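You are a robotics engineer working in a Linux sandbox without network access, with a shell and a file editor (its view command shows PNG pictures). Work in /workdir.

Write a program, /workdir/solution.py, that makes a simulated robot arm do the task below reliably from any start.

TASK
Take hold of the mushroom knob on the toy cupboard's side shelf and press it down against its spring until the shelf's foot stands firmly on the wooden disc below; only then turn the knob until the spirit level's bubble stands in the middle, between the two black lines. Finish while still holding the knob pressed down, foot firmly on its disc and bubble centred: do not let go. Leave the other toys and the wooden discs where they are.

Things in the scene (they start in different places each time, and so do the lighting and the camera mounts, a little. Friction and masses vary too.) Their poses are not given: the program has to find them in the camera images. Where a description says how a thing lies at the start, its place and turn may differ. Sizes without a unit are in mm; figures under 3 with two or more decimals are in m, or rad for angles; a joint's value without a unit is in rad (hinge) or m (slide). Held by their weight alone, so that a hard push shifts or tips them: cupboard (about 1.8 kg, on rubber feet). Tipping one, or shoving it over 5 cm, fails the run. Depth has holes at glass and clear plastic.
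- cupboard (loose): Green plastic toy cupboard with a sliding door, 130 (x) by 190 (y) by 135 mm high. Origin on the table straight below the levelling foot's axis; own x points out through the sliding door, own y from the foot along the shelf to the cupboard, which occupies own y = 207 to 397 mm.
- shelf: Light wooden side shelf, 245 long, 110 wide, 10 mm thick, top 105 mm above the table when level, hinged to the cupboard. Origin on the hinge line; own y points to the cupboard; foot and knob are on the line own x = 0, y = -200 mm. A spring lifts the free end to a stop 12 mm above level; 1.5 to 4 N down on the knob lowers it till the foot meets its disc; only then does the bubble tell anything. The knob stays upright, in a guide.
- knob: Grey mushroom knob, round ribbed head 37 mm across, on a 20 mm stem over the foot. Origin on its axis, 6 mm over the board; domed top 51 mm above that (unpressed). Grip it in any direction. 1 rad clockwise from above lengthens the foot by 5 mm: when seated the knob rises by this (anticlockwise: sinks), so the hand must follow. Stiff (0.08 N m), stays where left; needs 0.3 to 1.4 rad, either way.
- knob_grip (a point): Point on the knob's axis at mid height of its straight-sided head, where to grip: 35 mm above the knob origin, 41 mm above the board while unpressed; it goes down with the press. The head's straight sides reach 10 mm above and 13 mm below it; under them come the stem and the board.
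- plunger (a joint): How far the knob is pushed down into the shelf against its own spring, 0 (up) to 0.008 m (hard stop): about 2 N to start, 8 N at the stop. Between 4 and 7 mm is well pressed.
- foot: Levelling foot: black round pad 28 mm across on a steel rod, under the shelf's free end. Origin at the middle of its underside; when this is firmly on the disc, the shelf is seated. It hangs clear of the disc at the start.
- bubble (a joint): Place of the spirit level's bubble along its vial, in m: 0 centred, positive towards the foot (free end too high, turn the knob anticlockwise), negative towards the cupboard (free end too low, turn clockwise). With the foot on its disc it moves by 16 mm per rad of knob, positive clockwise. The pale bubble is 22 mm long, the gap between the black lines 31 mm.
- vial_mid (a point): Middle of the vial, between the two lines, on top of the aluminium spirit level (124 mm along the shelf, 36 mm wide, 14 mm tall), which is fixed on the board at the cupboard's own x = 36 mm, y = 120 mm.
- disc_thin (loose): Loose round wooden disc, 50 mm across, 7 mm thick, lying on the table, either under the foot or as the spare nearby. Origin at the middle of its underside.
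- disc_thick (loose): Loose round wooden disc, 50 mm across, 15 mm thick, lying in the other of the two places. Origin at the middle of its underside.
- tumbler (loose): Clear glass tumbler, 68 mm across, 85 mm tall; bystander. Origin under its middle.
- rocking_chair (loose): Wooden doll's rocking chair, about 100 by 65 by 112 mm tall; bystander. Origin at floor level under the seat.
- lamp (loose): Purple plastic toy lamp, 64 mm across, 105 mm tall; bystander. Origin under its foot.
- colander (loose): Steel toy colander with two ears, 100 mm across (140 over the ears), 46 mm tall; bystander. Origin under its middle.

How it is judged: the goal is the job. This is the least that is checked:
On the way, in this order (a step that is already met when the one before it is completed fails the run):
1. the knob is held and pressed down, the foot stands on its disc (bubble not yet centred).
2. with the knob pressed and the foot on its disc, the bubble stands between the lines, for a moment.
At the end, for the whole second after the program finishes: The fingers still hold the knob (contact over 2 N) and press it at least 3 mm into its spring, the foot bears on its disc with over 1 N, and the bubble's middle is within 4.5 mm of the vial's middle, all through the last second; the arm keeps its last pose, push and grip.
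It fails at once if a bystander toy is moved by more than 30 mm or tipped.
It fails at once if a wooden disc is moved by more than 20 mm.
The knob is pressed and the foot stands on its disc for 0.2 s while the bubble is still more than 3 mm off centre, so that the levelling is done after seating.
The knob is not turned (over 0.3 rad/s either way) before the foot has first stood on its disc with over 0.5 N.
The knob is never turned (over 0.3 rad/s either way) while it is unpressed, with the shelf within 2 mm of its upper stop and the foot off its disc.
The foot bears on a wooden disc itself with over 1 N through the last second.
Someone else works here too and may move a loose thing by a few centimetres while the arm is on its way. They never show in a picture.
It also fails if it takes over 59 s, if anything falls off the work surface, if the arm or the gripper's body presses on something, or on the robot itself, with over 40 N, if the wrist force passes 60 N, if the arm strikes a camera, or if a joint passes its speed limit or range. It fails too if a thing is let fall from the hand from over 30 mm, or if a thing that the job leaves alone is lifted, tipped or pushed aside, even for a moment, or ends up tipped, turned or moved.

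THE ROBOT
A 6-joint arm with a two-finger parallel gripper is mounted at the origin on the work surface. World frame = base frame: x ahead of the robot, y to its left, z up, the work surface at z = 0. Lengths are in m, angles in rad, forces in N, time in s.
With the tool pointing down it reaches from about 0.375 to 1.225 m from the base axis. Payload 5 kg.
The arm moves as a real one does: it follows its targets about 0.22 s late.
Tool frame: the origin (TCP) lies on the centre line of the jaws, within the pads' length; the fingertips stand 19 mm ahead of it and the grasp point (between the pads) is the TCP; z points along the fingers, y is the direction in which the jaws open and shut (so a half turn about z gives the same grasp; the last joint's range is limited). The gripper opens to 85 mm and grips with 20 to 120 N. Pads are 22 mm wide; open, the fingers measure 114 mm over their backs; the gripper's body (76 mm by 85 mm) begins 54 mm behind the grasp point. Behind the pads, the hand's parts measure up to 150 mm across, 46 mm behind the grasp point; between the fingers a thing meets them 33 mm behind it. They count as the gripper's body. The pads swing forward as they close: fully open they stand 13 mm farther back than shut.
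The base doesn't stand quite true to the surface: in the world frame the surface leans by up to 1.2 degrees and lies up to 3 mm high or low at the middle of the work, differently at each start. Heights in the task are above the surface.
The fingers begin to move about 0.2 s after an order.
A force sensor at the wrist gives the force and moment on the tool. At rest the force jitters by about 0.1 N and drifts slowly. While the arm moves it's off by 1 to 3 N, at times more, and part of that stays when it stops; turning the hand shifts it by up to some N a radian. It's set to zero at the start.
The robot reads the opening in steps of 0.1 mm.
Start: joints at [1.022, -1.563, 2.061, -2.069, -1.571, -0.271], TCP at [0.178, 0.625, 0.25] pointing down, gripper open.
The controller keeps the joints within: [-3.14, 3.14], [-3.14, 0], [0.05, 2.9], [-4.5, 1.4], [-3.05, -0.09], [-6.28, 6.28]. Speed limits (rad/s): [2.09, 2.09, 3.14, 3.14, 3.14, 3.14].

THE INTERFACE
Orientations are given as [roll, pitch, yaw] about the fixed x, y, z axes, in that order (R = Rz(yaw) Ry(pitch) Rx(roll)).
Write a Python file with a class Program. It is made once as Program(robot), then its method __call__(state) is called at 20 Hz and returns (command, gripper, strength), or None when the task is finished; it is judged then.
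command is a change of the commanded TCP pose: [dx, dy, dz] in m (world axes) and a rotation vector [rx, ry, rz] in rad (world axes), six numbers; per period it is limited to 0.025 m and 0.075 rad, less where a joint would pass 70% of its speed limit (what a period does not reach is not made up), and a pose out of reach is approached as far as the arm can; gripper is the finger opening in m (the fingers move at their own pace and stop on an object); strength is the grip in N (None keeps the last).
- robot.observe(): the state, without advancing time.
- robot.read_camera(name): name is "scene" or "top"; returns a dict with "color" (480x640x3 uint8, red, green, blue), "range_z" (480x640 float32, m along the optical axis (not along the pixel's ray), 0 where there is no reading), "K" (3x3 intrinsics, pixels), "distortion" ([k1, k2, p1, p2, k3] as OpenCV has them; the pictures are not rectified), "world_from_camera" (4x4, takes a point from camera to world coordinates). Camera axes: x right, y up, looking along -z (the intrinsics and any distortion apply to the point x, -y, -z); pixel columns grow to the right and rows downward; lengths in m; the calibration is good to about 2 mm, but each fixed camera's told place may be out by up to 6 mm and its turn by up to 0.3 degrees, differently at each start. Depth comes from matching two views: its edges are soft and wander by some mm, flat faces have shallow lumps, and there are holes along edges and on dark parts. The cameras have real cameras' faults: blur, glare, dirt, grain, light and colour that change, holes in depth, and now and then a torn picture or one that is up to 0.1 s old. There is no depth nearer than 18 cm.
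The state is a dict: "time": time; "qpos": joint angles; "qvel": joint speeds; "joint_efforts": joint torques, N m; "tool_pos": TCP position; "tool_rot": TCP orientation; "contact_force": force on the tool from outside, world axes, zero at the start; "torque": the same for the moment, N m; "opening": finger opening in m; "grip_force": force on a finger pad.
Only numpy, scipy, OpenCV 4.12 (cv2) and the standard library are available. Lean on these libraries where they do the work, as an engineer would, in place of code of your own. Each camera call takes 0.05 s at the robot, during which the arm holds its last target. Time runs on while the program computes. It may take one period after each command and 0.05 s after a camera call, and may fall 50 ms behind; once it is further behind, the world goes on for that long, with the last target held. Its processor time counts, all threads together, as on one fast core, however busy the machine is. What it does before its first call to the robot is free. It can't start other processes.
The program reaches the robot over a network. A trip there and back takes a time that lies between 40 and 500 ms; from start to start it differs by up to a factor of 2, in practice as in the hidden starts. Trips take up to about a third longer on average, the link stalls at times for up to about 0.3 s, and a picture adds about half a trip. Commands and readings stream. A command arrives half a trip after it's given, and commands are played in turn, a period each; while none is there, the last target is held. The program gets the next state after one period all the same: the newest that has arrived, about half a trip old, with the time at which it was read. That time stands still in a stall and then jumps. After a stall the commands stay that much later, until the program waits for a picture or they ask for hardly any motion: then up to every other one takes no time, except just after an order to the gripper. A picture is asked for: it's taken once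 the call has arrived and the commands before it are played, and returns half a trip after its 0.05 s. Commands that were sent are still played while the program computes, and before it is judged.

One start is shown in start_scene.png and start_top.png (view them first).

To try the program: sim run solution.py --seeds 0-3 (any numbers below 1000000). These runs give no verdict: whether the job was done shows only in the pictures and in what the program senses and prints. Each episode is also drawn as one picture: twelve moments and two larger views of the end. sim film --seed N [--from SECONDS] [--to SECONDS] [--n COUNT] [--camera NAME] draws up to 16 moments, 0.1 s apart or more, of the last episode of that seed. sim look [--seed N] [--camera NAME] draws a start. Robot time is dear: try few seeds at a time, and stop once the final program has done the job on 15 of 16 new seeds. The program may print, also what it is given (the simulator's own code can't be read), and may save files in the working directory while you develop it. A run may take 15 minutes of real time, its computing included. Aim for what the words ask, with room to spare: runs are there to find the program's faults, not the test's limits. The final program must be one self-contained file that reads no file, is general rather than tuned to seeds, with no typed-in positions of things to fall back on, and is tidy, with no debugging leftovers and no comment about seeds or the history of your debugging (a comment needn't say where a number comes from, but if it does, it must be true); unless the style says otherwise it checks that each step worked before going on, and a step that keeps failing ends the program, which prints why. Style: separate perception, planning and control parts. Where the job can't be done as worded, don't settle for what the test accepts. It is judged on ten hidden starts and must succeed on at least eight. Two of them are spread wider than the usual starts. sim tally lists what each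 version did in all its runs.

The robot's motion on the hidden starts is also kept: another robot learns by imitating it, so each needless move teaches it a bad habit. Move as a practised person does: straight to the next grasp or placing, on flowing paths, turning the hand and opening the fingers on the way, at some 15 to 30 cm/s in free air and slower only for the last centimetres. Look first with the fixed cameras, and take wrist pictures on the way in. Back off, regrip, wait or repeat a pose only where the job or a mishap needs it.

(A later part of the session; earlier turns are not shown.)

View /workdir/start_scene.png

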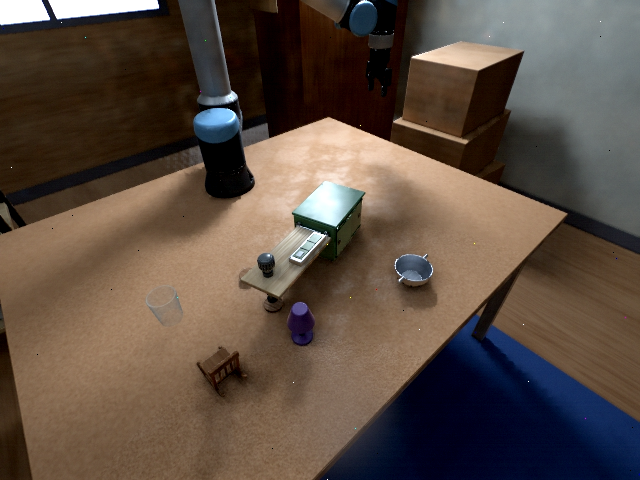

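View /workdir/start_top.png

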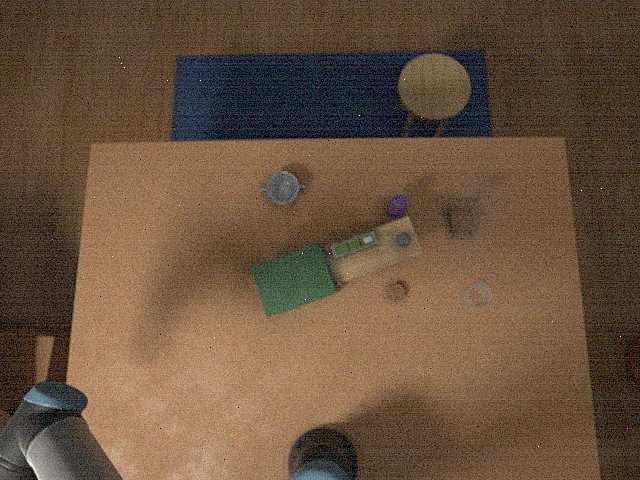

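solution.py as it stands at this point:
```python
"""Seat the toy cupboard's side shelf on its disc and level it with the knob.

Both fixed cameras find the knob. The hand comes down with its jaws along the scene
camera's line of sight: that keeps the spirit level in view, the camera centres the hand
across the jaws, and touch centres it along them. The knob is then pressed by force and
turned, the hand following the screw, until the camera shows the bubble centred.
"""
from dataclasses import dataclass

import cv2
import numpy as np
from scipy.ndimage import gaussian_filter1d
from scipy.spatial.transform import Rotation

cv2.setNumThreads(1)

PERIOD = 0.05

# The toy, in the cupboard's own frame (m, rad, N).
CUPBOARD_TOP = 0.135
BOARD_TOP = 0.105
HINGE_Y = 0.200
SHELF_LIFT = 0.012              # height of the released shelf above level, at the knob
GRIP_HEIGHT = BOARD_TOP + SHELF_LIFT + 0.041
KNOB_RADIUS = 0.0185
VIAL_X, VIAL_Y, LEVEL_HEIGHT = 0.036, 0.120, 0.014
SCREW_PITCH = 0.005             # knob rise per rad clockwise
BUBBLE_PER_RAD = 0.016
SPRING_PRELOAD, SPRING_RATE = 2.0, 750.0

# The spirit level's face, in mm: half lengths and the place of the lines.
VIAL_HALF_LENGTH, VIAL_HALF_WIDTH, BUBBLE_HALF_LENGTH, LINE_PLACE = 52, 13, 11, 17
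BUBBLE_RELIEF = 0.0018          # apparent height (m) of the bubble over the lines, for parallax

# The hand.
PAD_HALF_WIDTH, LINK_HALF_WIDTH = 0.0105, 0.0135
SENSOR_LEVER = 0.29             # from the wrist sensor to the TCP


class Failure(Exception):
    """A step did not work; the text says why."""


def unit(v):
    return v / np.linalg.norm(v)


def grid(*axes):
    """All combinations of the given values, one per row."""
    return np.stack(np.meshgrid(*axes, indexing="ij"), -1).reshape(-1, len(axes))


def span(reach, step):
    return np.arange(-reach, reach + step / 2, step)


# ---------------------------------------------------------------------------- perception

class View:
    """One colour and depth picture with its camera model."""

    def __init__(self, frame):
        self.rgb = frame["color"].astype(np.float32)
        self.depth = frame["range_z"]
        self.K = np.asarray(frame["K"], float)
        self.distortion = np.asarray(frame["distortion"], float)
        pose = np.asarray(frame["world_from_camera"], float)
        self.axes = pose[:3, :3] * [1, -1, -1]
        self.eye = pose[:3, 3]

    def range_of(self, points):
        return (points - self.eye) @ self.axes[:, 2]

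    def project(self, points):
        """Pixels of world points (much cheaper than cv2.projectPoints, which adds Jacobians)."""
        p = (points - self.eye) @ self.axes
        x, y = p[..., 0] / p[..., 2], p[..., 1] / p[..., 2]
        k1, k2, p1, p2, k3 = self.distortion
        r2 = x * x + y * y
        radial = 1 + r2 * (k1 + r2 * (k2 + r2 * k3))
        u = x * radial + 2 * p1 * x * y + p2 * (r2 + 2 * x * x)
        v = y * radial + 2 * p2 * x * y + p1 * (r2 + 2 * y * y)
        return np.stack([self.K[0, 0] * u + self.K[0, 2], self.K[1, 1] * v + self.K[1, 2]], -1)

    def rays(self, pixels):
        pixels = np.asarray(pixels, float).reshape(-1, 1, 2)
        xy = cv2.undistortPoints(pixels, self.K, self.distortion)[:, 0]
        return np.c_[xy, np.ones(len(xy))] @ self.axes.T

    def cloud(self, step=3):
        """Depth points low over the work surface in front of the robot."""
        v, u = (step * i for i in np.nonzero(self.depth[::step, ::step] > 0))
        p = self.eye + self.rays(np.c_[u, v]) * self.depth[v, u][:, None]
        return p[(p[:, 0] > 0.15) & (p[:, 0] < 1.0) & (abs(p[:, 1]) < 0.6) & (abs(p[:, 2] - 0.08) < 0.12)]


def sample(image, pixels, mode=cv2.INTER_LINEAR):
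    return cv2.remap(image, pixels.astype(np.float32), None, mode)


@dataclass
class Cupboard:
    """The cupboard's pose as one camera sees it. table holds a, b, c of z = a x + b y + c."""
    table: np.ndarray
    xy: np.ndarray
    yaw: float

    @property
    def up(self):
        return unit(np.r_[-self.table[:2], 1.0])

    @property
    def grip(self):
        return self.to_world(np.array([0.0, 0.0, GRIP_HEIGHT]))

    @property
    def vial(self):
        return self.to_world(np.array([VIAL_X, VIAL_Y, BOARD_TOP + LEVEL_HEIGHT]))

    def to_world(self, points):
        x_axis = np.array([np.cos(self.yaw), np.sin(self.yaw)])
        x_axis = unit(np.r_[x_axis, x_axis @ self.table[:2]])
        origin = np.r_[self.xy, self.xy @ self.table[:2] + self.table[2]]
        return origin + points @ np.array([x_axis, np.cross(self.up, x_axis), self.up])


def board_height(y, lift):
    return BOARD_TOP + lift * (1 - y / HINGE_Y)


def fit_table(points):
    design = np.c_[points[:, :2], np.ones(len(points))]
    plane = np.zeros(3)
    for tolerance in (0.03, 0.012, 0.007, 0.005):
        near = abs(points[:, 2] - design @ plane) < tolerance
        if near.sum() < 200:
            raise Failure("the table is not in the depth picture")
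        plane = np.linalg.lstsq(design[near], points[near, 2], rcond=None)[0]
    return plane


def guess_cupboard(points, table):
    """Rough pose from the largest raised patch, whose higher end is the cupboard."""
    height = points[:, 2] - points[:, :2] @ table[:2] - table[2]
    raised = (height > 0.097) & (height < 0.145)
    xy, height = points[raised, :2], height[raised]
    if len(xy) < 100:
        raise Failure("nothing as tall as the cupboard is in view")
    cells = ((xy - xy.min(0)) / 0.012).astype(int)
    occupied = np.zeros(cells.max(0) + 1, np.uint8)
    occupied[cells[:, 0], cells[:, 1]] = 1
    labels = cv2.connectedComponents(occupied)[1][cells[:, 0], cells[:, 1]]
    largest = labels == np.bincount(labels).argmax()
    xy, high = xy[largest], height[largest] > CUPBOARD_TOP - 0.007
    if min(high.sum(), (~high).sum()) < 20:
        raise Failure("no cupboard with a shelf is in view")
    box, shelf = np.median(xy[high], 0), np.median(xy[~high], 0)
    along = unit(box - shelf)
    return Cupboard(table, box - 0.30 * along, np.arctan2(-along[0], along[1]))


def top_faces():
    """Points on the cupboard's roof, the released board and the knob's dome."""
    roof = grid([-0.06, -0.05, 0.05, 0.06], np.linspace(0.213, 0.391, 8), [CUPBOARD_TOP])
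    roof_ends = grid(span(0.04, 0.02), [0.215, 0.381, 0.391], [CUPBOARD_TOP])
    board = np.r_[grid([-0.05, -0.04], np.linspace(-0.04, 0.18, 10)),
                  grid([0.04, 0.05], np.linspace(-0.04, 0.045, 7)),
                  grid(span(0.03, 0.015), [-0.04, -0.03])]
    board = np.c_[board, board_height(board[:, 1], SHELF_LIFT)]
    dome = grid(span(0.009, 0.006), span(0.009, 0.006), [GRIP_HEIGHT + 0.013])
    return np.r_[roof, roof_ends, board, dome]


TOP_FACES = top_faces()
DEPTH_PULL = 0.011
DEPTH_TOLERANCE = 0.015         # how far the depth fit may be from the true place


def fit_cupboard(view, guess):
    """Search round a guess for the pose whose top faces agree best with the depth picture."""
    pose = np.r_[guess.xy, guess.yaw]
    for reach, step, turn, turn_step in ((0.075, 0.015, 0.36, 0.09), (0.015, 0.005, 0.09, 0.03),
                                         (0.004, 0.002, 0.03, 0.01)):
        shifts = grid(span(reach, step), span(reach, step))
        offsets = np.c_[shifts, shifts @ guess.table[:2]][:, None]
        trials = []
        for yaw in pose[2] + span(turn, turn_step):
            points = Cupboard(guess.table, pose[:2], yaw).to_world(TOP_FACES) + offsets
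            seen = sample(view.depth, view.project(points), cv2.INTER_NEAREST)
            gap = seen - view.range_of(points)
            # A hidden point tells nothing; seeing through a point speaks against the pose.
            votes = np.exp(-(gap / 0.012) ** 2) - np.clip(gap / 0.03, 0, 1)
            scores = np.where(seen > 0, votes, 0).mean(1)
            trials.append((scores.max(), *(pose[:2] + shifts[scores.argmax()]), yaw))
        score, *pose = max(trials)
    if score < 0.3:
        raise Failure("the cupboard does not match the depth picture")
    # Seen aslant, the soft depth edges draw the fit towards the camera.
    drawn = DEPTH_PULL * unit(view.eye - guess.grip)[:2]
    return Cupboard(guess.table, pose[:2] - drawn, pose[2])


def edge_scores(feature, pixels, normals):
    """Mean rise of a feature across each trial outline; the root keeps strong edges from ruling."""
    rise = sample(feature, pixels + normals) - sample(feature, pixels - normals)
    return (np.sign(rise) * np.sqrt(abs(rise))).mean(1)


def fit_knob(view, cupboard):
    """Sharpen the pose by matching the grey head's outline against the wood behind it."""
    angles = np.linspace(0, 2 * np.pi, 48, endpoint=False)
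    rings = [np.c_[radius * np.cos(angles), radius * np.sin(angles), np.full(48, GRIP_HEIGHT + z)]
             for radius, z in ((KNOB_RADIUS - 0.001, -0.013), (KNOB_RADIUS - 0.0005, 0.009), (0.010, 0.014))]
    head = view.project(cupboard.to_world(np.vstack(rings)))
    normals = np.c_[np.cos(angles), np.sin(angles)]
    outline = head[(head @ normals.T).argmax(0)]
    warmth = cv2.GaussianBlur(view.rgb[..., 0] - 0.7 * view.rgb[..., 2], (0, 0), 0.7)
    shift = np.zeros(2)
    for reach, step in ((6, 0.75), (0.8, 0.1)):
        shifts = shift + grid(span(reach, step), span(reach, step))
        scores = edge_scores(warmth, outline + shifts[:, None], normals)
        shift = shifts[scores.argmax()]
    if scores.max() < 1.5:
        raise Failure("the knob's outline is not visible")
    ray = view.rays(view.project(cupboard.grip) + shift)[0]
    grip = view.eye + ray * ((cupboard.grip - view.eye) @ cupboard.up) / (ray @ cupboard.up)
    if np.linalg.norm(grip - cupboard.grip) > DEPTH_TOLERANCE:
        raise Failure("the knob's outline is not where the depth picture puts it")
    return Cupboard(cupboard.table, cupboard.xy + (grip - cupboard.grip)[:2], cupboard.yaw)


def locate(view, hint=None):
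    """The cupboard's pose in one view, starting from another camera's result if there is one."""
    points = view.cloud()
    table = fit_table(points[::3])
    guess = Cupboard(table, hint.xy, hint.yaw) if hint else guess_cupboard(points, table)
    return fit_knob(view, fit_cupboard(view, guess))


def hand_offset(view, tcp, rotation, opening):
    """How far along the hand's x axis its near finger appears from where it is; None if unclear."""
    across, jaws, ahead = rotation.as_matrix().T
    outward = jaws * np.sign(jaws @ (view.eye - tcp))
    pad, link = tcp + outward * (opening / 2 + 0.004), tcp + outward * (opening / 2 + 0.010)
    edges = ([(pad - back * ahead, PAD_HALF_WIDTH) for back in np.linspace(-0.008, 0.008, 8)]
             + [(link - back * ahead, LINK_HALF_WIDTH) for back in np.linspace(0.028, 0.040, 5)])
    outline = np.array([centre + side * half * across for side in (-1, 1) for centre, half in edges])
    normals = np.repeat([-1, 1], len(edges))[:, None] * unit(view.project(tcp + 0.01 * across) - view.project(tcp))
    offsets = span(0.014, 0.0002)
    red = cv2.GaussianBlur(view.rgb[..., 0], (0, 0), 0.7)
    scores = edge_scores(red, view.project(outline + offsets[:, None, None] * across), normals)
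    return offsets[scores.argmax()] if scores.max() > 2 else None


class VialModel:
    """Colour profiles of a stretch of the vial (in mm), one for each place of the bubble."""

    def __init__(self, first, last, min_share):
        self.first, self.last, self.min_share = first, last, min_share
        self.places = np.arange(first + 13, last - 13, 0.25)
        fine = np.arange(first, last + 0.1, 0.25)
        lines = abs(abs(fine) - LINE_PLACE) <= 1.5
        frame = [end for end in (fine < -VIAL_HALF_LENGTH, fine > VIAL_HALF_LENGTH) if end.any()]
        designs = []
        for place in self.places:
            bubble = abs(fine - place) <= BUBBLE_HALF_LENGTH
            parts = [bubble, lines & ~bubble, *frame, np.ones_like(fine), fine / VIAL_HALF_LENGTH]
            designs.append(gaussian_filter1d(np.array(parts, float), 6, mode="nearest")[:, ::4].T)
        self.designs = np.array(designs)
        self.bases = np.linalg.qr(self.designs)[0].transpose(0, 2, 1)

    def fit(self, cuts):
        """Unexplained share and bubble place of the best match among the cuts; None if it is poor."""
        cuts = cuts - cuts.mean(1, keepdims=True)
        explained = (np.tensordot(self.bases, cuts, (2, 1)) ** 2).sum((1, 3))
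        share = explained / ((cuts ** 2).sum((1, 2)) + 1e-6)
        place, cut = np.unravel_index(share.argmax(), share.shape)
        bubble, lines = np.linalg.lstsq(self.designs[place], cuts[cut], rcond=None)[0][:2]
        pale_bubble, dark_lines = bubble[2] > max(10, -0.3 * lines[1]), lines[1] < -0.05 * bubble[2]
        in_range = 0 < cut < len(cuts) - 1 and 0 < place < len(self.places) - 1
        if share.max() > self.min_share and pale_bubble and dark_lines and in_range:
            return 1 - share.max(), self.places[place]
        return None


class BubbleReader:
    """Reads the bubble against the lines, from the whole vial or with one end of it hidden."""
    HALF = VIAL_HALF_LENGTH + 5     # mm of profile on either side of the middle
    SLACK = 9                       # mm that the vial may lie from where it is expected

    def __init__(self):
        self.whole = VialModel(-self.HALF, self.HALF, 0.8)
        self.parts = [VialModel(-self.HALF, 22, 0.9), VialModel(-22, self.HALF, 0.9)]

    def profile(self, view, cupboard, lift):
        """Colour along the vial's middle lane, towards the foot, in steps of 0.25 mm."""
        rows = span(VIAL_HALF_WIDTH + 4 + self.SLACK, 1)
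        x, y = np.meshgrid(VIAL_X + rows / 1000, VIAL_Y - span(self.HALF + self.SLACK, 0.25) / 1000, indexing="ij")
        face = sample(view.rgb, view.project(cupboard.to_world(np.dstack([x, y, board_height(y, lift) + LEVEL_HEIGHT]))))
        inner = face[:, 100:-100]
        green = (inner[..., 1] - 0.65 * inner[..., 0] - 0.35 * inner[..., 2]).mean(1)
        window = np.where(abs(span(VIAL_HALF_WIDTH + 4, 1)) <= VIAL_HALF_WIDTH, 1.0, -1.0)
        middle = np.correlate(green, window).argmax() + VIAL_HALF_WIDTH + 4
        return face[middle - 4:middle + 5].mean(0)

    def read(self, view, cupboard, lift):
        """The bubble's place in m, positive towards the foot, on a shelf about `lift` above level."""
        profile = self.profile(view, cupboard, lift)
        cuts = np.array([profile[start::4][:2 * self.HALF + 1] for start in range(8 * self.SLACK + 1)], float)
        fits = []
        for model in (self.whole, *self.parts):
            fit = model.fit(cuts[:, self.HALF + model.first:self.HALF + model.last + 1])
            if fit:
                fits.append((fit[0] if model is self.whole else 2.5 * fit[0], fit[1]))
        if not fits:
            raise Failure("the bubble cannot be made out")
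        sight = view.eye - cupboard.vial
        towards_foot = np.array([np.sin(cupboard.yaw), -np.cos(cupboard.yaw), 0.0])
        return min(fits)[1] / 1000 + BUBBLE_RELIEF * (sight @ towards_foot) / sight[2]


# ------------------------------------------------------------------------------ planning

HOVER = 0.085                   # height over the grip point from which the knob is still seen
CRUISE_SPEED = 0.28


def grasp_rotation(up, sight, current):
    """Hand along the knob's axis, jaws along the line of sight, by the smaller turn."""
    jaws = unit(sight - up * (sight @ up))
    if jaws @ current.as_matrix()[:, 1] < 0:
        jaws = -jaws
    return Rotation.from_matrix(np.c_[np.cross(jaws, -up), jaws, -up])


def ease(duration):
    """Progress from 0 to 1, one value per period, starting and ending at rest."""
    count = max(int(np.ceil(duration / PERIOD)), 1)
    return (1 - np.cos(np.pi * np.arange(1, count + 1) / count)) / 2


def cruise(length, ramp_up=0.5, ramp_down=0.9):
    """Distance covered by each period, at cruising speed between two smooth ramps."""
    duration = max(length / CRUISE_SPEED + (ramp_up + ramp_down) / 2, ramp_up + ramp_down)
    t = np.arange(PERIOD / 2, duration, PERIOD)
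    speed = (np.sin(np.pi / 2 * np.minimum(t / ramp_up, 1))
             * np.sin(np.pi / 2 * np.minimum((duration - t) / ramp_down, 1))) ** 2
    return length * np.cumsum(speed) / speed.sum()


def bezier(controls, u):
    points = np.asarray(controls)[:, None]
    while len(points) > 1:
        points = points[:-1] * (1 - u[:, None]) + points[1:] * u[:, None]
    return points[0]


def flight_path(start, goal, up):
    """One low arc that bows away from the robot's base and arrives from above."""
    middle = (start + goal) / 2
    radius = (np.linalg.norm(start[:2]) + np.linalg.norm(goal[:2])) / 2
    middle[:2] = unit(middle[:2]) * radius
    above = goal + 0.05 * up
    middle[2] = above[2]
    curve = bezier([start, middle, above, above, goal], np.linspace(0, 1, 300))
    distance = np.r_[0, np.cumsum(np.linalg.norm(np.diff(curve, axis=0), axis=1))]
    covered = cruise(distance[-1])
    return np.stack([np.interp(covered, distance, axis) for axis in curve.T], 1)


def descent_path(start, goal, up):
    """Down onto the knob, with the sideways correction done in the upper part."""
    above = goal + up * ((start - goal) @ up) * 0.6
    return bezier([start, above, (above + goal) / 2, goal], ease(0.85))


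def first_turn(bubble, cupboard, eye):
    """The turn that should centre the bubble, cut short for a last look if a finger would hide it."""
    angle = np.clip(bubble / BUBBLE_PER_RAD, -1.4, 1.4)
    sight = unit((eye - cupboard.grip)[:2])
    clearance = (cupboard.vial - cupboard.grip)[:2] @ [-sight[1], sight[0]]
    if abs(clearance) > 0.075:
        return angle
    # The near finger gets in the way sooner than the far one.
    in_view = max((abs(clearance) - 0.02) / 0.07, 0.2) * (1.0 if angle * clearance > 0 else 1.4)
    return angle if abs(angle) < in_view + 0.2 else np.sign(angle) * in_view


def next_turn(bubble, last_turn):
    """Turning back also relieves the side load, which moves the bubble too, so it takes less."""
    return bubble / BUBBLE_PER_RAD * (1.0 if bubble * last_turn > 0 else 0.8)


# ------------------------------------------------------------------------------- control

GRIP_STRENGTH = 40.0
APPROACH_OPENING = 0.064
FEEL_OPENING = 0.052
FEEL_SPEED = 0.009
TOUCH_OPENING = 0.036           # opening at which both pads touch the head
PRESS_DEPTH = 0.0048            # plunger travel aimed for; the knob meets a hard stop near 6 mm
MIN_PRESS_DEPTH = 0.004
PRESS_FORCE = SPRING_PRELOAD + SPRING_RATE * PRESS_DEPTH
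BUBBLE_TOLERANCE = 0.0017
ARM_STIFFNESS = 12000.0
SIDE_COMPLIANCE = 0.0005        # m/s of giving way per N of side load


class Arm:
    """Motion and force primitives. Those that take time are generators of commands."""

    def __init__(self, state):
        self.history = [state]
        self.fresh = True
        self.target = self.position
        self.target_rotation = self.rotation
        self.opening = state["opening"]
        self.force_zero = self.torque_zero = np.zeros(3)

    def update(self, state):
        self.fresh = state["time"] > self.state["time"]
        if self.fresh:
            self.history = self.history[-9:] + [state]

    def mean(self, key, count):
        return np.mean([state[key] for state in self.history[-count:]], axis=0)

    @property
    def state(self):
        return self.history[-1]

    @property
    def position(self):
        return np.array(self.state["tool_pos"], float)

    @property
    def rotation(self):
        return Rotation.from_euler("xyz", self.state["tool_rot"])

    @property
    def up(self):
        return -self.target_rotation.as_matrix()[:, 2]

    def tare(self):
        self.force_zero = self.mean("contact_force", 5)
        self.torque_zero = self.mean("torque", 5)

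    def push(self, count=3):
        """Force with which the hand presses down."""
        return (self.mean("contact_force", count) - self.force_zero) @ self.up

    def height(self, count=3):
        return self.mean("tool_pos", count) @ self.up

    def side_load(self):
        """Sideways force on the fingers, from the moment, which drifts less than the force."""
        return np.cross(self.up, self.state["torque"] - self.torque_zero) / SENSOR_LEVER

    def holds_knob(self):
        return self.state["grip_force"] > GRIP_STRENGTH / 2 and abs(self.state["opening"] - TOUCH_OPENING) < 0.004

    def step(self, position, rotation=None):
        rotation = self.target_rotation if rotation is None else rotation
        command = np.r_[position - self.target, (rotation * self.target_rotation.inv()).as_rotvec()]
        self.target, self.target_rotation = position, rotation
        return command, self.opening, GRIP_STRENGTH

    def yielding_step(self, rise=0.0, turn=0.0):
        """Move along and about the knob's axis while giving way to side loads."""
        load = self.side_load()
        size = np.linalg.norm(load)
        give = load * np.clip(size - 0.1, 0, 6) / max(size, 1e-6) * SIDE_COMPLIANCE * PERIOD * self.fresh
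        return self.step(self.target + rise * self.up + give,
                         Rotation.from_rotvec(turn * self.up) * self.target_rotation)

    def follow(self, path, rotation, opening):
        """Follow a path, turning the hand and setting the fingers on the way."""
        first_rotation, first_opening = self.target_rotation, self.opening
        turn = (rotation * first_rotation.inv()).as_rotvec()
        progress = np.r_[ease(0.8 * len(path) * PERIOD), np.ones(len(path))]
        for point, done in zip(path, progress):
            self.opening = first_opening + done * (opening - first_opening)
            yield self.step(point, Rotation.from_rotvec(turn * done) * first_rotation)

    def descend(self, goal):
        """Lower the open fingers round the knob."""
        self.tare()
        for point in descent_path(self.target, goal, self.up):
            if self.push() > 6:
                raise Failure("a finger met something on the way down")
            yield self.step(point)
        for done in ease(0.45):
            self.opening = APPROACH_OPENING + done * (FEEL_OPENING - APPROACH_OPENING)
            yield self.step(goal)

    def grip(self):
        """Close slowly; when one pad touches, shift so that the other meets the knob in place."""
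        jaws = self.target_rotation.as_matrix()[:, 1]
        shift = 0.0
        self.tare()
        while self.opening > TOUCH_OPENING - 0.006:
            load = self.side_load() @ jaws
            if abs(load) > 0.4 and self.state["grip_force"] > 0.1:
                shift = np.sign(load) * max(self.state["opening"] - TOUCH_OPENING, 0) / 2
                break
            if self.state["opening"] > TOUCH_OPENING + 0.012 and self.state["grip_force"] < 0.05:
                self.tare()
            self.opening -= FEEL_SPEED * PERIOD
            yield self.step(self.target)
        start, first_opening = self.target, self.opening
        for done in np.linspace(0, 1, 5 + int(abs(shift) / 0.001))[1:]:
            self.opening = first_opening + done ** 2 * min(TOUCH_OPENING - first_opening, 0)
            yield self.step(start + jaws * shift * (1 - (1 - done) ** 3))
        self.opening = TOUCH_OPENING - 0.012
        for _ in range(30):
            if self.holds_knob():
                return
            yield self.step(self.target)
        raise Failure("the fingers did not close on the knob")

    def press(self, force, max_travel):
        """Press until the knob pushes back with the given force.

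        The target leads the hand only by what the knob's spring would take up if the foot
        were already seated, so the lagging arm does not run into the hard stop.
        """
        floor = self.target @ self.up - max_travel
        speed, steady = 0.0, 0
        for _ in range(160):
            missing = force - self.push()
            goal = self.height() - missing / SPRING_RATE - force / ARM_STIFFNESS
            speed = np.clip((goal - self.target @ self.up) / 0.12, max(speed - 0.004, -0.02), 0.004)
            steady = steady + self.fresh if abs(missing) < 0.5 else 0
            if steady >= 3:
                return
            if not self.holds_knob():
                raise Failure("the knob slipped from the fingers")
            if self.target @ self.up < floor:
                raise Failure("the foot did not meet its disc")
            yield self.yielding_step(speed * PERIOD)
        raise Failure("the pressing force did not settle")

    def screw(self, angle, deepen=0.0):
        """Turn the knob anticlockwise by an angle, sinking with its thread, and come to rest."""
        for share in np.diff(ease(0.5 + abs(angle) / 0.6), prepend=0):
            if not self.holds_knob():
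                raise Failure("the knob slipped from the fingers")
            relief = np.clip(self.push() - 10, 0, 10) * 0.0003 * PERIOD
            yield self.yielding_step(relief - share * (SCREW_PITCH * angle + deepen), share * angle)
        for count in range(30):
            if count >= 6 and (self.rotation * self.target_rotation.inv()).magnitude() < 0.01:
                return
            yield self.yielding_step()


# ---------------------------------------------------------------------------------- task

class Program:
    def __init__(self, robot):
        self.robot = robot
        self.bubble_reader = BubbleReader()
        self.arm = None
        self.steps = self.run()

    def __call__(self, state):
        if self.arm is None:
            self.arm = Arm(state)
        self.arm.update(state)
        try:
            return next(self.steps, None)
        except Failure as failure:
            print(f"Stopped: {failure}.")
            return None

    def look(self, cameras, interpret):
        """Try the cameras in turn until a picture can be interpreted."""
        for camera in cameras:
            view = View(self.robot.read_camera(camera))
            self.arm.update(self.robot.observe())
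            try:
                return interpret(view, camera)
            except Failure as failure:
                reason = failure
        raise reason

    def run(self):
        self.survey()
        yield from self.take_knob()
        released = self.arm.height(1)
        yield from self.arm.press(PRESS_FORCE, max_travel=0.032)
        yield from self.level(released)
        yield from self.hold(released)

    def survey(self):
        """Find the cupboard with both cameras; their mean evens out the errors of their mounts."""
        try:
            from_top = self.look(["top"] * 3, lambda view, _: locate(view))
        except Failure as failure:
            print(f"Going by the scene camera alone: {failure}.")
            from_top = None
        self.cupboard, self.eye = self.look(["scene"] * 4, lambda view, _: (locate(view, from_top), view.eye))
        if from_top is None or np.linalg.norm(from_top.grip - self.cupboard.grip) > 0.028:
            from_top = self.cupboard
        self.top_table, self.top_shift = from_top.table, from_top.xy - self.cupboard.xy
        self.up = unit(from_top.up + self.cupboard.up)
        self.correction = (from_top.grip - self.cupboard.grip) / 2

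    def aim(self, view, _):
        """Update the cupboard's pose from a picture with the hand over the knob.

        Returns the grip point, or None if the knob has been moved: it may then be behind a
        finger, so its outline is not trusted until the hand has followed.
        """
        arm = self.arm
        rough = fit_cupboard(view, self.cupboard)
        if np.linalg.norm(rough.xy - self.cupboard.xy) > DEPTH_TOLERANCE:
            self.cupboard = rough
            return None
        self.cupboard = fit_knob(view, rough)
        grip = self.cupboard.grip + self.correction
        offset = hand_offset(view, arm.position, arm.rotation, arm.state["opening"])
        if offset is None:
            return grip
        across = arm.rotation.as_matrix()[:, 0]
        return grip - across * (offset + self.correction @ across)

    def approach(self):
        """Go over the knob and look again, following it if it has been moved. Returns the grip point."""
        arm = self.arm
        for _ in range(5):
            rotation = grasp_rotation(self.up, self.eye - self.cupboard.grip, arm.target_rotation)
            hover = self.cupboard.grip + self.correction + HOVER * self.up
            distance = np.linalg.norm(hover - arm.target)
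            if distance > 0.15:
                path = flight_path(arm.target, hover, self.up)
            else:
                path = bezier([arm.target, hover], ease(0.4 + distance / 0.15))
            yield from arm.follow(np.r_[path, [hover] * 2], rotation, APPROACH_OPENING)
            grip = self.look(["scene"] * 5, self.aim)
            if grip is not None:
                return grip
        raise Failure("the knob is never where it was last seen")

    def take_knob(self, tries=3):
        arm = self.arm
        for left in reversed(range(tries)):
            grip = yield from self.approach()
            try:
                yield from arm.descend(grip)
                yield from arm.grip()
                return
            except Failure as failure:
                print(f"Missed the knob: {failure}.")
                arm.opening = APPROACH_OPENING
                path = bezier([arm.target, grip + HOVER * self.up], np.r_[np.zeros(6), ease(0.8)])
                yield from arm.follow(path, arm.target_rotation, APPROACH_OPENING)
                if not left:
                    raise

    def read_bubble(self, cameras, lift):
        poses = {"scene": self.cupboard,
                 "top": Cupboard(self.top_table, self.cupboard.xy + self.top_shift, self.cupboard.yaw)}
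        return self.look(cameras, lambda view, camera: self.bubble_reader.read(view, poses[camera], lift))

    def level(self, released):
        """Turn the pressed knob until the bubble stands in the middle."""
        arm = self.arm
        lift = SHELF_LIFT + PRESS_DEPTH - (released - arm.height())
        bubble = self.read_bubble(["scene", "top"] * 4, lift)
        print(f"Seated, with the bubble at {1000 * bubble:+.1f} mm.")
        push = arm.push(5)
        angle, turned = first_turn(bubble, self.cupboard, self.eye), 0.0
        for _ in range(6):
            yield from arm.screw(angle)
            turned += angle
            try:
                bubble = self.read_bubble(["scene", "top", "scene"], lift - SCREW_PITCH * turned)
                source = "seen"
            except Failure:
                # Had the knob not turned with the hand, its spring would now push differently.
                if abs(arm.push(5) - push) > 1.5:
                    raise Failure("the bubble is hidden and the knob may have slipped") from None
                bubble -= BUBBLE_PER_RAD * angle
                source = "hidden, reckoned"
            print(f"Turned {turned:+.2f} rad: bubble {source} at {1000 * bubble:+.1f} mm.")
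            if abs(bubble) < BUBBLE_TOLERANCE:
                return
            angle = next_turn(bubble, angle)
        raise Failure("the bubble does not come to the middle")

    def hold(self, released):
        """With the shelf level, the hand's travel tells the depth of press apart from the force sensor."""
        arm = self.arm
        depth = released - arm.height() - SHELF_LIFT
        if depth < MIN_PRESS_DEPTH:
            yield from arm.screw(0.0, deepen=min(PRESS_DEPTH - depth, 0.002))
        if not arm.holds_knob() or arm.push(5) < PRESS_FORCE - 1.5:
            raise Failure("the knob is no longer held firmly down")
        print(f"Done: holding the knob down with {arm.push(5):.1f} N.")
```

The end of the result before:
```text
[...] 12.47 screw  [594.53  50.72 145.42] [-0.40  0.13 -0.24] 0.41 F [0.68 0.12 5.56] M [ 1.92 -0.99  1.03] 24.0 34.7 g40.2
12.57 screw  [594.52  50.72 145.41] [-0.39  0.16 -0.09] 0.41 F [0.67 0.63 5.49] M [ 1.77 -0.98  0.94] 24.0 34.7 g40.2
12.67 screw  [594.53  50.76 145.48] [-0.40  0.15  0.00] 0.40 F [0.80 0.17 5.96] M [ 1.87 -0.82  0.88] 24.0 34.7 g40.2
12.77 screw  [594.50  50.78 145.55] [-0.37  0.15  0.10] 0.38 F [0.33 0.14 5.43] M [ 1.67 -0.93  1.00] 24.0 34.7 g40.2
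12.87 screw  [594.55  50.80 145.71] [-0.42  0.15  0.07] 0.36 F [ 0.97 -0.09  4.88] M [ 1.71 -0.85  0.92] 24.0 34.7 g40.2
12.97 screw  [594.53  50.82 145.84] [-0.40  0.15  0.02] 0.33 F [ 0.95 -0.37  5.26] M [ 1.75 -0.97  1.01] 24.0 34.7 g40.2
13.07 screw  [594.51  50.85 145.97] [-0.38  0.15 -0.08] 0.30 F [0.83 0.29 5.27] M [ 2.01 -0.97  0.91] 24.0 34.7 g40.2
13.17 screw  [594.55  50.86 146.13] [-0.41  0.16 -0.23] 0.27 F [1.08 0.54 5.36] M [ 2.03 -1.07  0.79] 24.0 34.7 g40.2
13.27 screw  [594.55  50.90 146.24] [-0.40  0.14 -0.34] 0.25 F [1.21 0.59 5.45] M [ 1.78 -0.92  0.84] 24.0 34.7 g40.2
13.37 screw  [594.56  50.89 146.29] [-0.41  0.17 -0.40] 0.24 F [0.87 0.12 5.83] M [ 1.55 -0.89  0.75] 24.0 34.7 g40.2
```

```bash
cd /workdir; python3 - <<'E'
s=open('solution.py').read()
def rep(a,b):
    global s
    assert s.count(a)==1,a
    s=s.replace(a,b)
rep('''        give = load * np.clip(size - 0.1, 0, 6) / max(size, 1e-6) * SIDE_COMPLIANCE * PERIOD * self.fresh
''','''        doubt = 0.1 + SIDE_DRIFT * (self.target_rotation * self.tare_rotation.inv()).magnitude()
        give = load * np.clip(size - doubt, 0, 6) / max(size, 1e-6) * SIDE_COMPLIANCE * PERIOD * self.fresh
''')
rep('''        self.force_zero = self.torque_zero = np.zeros(3)
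''','''        self.tare()
''')
rep('''        self.torque_zero = self.mean("torque", 5)
''','''        self.torque_zero = self.mean("torque", 5)
        self.tare_rotation = self.target_rotation
''')
rep("per N of side load\n","per N of side load\nSIDE_DRIFT = 1.2                # N of side load per rad of turn that may be the sensor's own error\n")
rep('''"""Move along and about the knob's axis while giving way to side loads."""''','''"""Move along and about the knob's axis while giving way to side loads, which rock the cupboard."""''')
open('solution.py','w').write(s)
E
cat solution.py dev/wrap.py > dev/w.py; sim run dev/w.py --seeds 35;  sim run dev/w.py --seeds 50-55
```

```text
seed 35: ran (14.03 s, 0.05 s of it while the program computed)
  peaks (forces smoothed over 0.04 s; joint_speed as a share of its limit): {'wrist_N': 5.74, 'joint_speed': 0.26}
  printed:
    aim t=4.1 moved [ 0.2  0.  -0. ] [-2.2  3.7 -0.5] corr [-1.9  4.  -0.5] yaw 28 [ 0.571 -0.012  0.162]
    Seated, with the bubble at +9.5 mm.
    Turned +0.60 rad: bubble seen at +2.0 mm.
    Turned +0.72 rad: bubble seen at +0.5 mm.
    Done: holding the knob down with 5.4 N.
    DONE t=12.6
    grip 2.0s side max 3.0 push -0.2..1.3 xy moved 3.3 | press 1.8s side max 1.0 push 1.0..5.6 xy moved 0.3 | screw 3.2s side max 2.0 push 4.6..6.0 xy moved 0.7 | 6 pics r42171.pkl
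seed 35 drawn, picture: /workdir/pics/film_27_35.png
1 run
seed 50: ran (17.57 s, 0.07 s of it while the program computed)
  peaks (forces smoothed over 0.04 s; joint_speed as a share of its limit): {'wrist_N': 7.24, 'joint_speed': 0.27}
  printed:
    aim t=4.1 moved [ 0.3 -0.1 -0. ] [ 1.3 -0.3  3.5] corr [-2.2 -4.6  3.5] yaw 42 [ 0.545 -0.007  0.157]
    Seated, with the bubble at -10.0 mm.
    Turned -0.62 rad: bubble seen at -7.2 mm.
    Turned -1.07 rad: bubble seen at +3.3 mm.
    Turned -0.91 rad: bubble seen at +0.0 mm.
    Done: holding the knob down with 5.2 N.
    DONE t=16.2
    grip 2.2s side max 4.6 push -0.2..1.7 xy moved 1.9 | press 3.0s side max 1.7 push 1.6..5.6 xy moved 1.1 | screw 5.2s side max 4.7 push 4.7..6.1 xy moved 1.7 | 7 pics r43697.pkl
seed 51: ran (15.09 s)
  peaks (forces smoothed over 0.04 s; joint_speed as a share of its limit): {'wrist_N': 5.96, 'joint_speed': 0.32}
  printed:
    aim t=4.6 moved [ 1.2 -0.8  0. ] [ 4.5  2.7 -3.8] corr [ 5.2  4.2 -3.8] yaw -23 [ 0.447 -0.175  0.156]
    Seated, with the bubble at -6.8 mm.
    Turned -0.42 rad: bubble seen at +2.5 mm.
    Turned -0.30 rad: bubble seen at -0.0 mm.
    Done: holding the knob down with 5.3 N.
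    DONE t=13.7
    grip 1.7s side max 2.9 push -0.4..1.7 xy moved 4.8 | press 2.9s side max 1.7 push 1.2..5.4 xy moved 1.1 | screw 2.9s side max 2.0 push 4.5..6.7 xy moved 0.7 | 6 pics r41380.pkl
seed 52: ran (13.81 s, 0.05 s of it while the program computed)
  peaks (forces smoothed over 0.04 s; joint_speed as a share of its limit): {'wrist_N': 5.7, 'joint_speed': 0.26}
  printed:
    aim t=4.2 moved [ 0.7 -0.2 -0. ] [ 2.9 -6.4  2.2] corr [ 3.4 -5.7  2.2] yaw -9 [ 0.56  -0.05   0.153]
    Seated, with the bubble at +18.4 mm.
    Turned +1.15 rad: bubble seen at +1.1 mm.
    Done: holding the knob down with 5.6 N.
    DONE t=12.4
    grip 2.1s side max 3.3 push -0.2..1.5 xy moved 2.3 | press 1.5s side max 1.0 push 1.5..5.6 xy moved 0.2 | screw 2.9s side max 1.4 push 4.6..6.5 xy moved 0.1 | 5 pics r43928.pkl
seed 53: ran (15.89 s, 0.13 s of it while the program computed)
  peaks (forces smoothed over 0.04 s; joint_speed as a share of its limit): {'wrist_N': 5.68, 'joint_speed': 0.28}
  printed:
    aim t=4.2 moved [ 0.9 -0.5 -0. ] [ 0.2 -5.8 -1.9] corr [-0.1 -6.3 -1.9] yaw 32 [0.496 0.015 0.163]
    Seated, with the bubble at -4.8 mm.
    Turned -0.30 rad: bubble seen at -4.1 mm.
    Turned -0.56 rad: bubble seen at -0.8 mm.
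    Done: holding the knob down with 5.2 N.
    DONE t=14.5
    grip 2.3s side max 5.1 push -0.2..1.7 xy moved 1.7 | press 3.2s side max 1.3 push 1.3..5.5 xy moved 1.1 | screw 3.1s side max 0.4 push 4.8..5.9 xy moved 0.1 | 6 pics r43855.pkl
seed 54: ran (15.43 s)
  peaks (forces smoothed over 0.04 s; joint_speed as a share of its limit): {'wrist_N': 5.74, 'joint_speed': 0.27}
  printed:
    aim t=4.5 moved [ 0.5 -0.1 -0. ] [-0.5 -3.   8.4] corr [ 0.5 -1.4  8.4] yaw 15 [ 0.558 -0.116  0.157]
    Seated, with the bubble at +16.0 mm.
    Turned +1.00 rad: bubble seen at +3.0 mm.
    Turned +1.19 rad: bubble seen at +1.0 mm.
    Done: holding the knob down with 5.4 N.
    DONE t=14.1
    grip 2.2s side max 2.5 push -0.3..1.4 xy moved 1.6 | press 1.7s side max 0.9 push 1.5..5.5 xy moved 0.3 | screw 4.0s side max 2.0 push 4.6..6.7 xy moved 0.5 | 6 pics r43574.pkl
seed 55: ran (13.27 s)
  peaks (forces smoothed over 0.04 s; joint_speed as a share of its limit): {'wrist_N': 5.6, 'joint_speed': 0.25}
  printed:
    aim t=4.4 moved [-0.5  0.6  0. ] [-0.2  1.4 -5.2] corr [-1.   0.4 -5.2] yaw 7 [ 0.593 -0.071  0.157]
    Seated, with the bubble at +11.1 mm.
    Turned +0.70 rad: bubble seen at +0.9 mm.
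    Done: holding the knob down with 5.3 N.
    DONE t=11.9
    grip 1.5s side max 3.5 push -0.3..1.8 xy moved 5.9 | press 2.1s side max 0.9 push 1.3..5.6 xy moved 0.4 | screw 2.2s side max 1.4 push 5.0..6.8 xy moved 0.2 | 5 pics r41756.pkl
seed 50 drawn, picture: /workdir/pics/film_33_50.png
seed 51 drawn, picture: /workdir/pics/film_33_51.png
seed 52 drawn, picture: /workdir/pics/film_33_52.png
seed 53 drawn, picture: /workdir/pics/film_33_53.png
seed 54 drawn, picture: /workdir/pics/film_33_54.png
seed 55 drawn, picture: /workdir/pics/film_33_55.png
6 run
```

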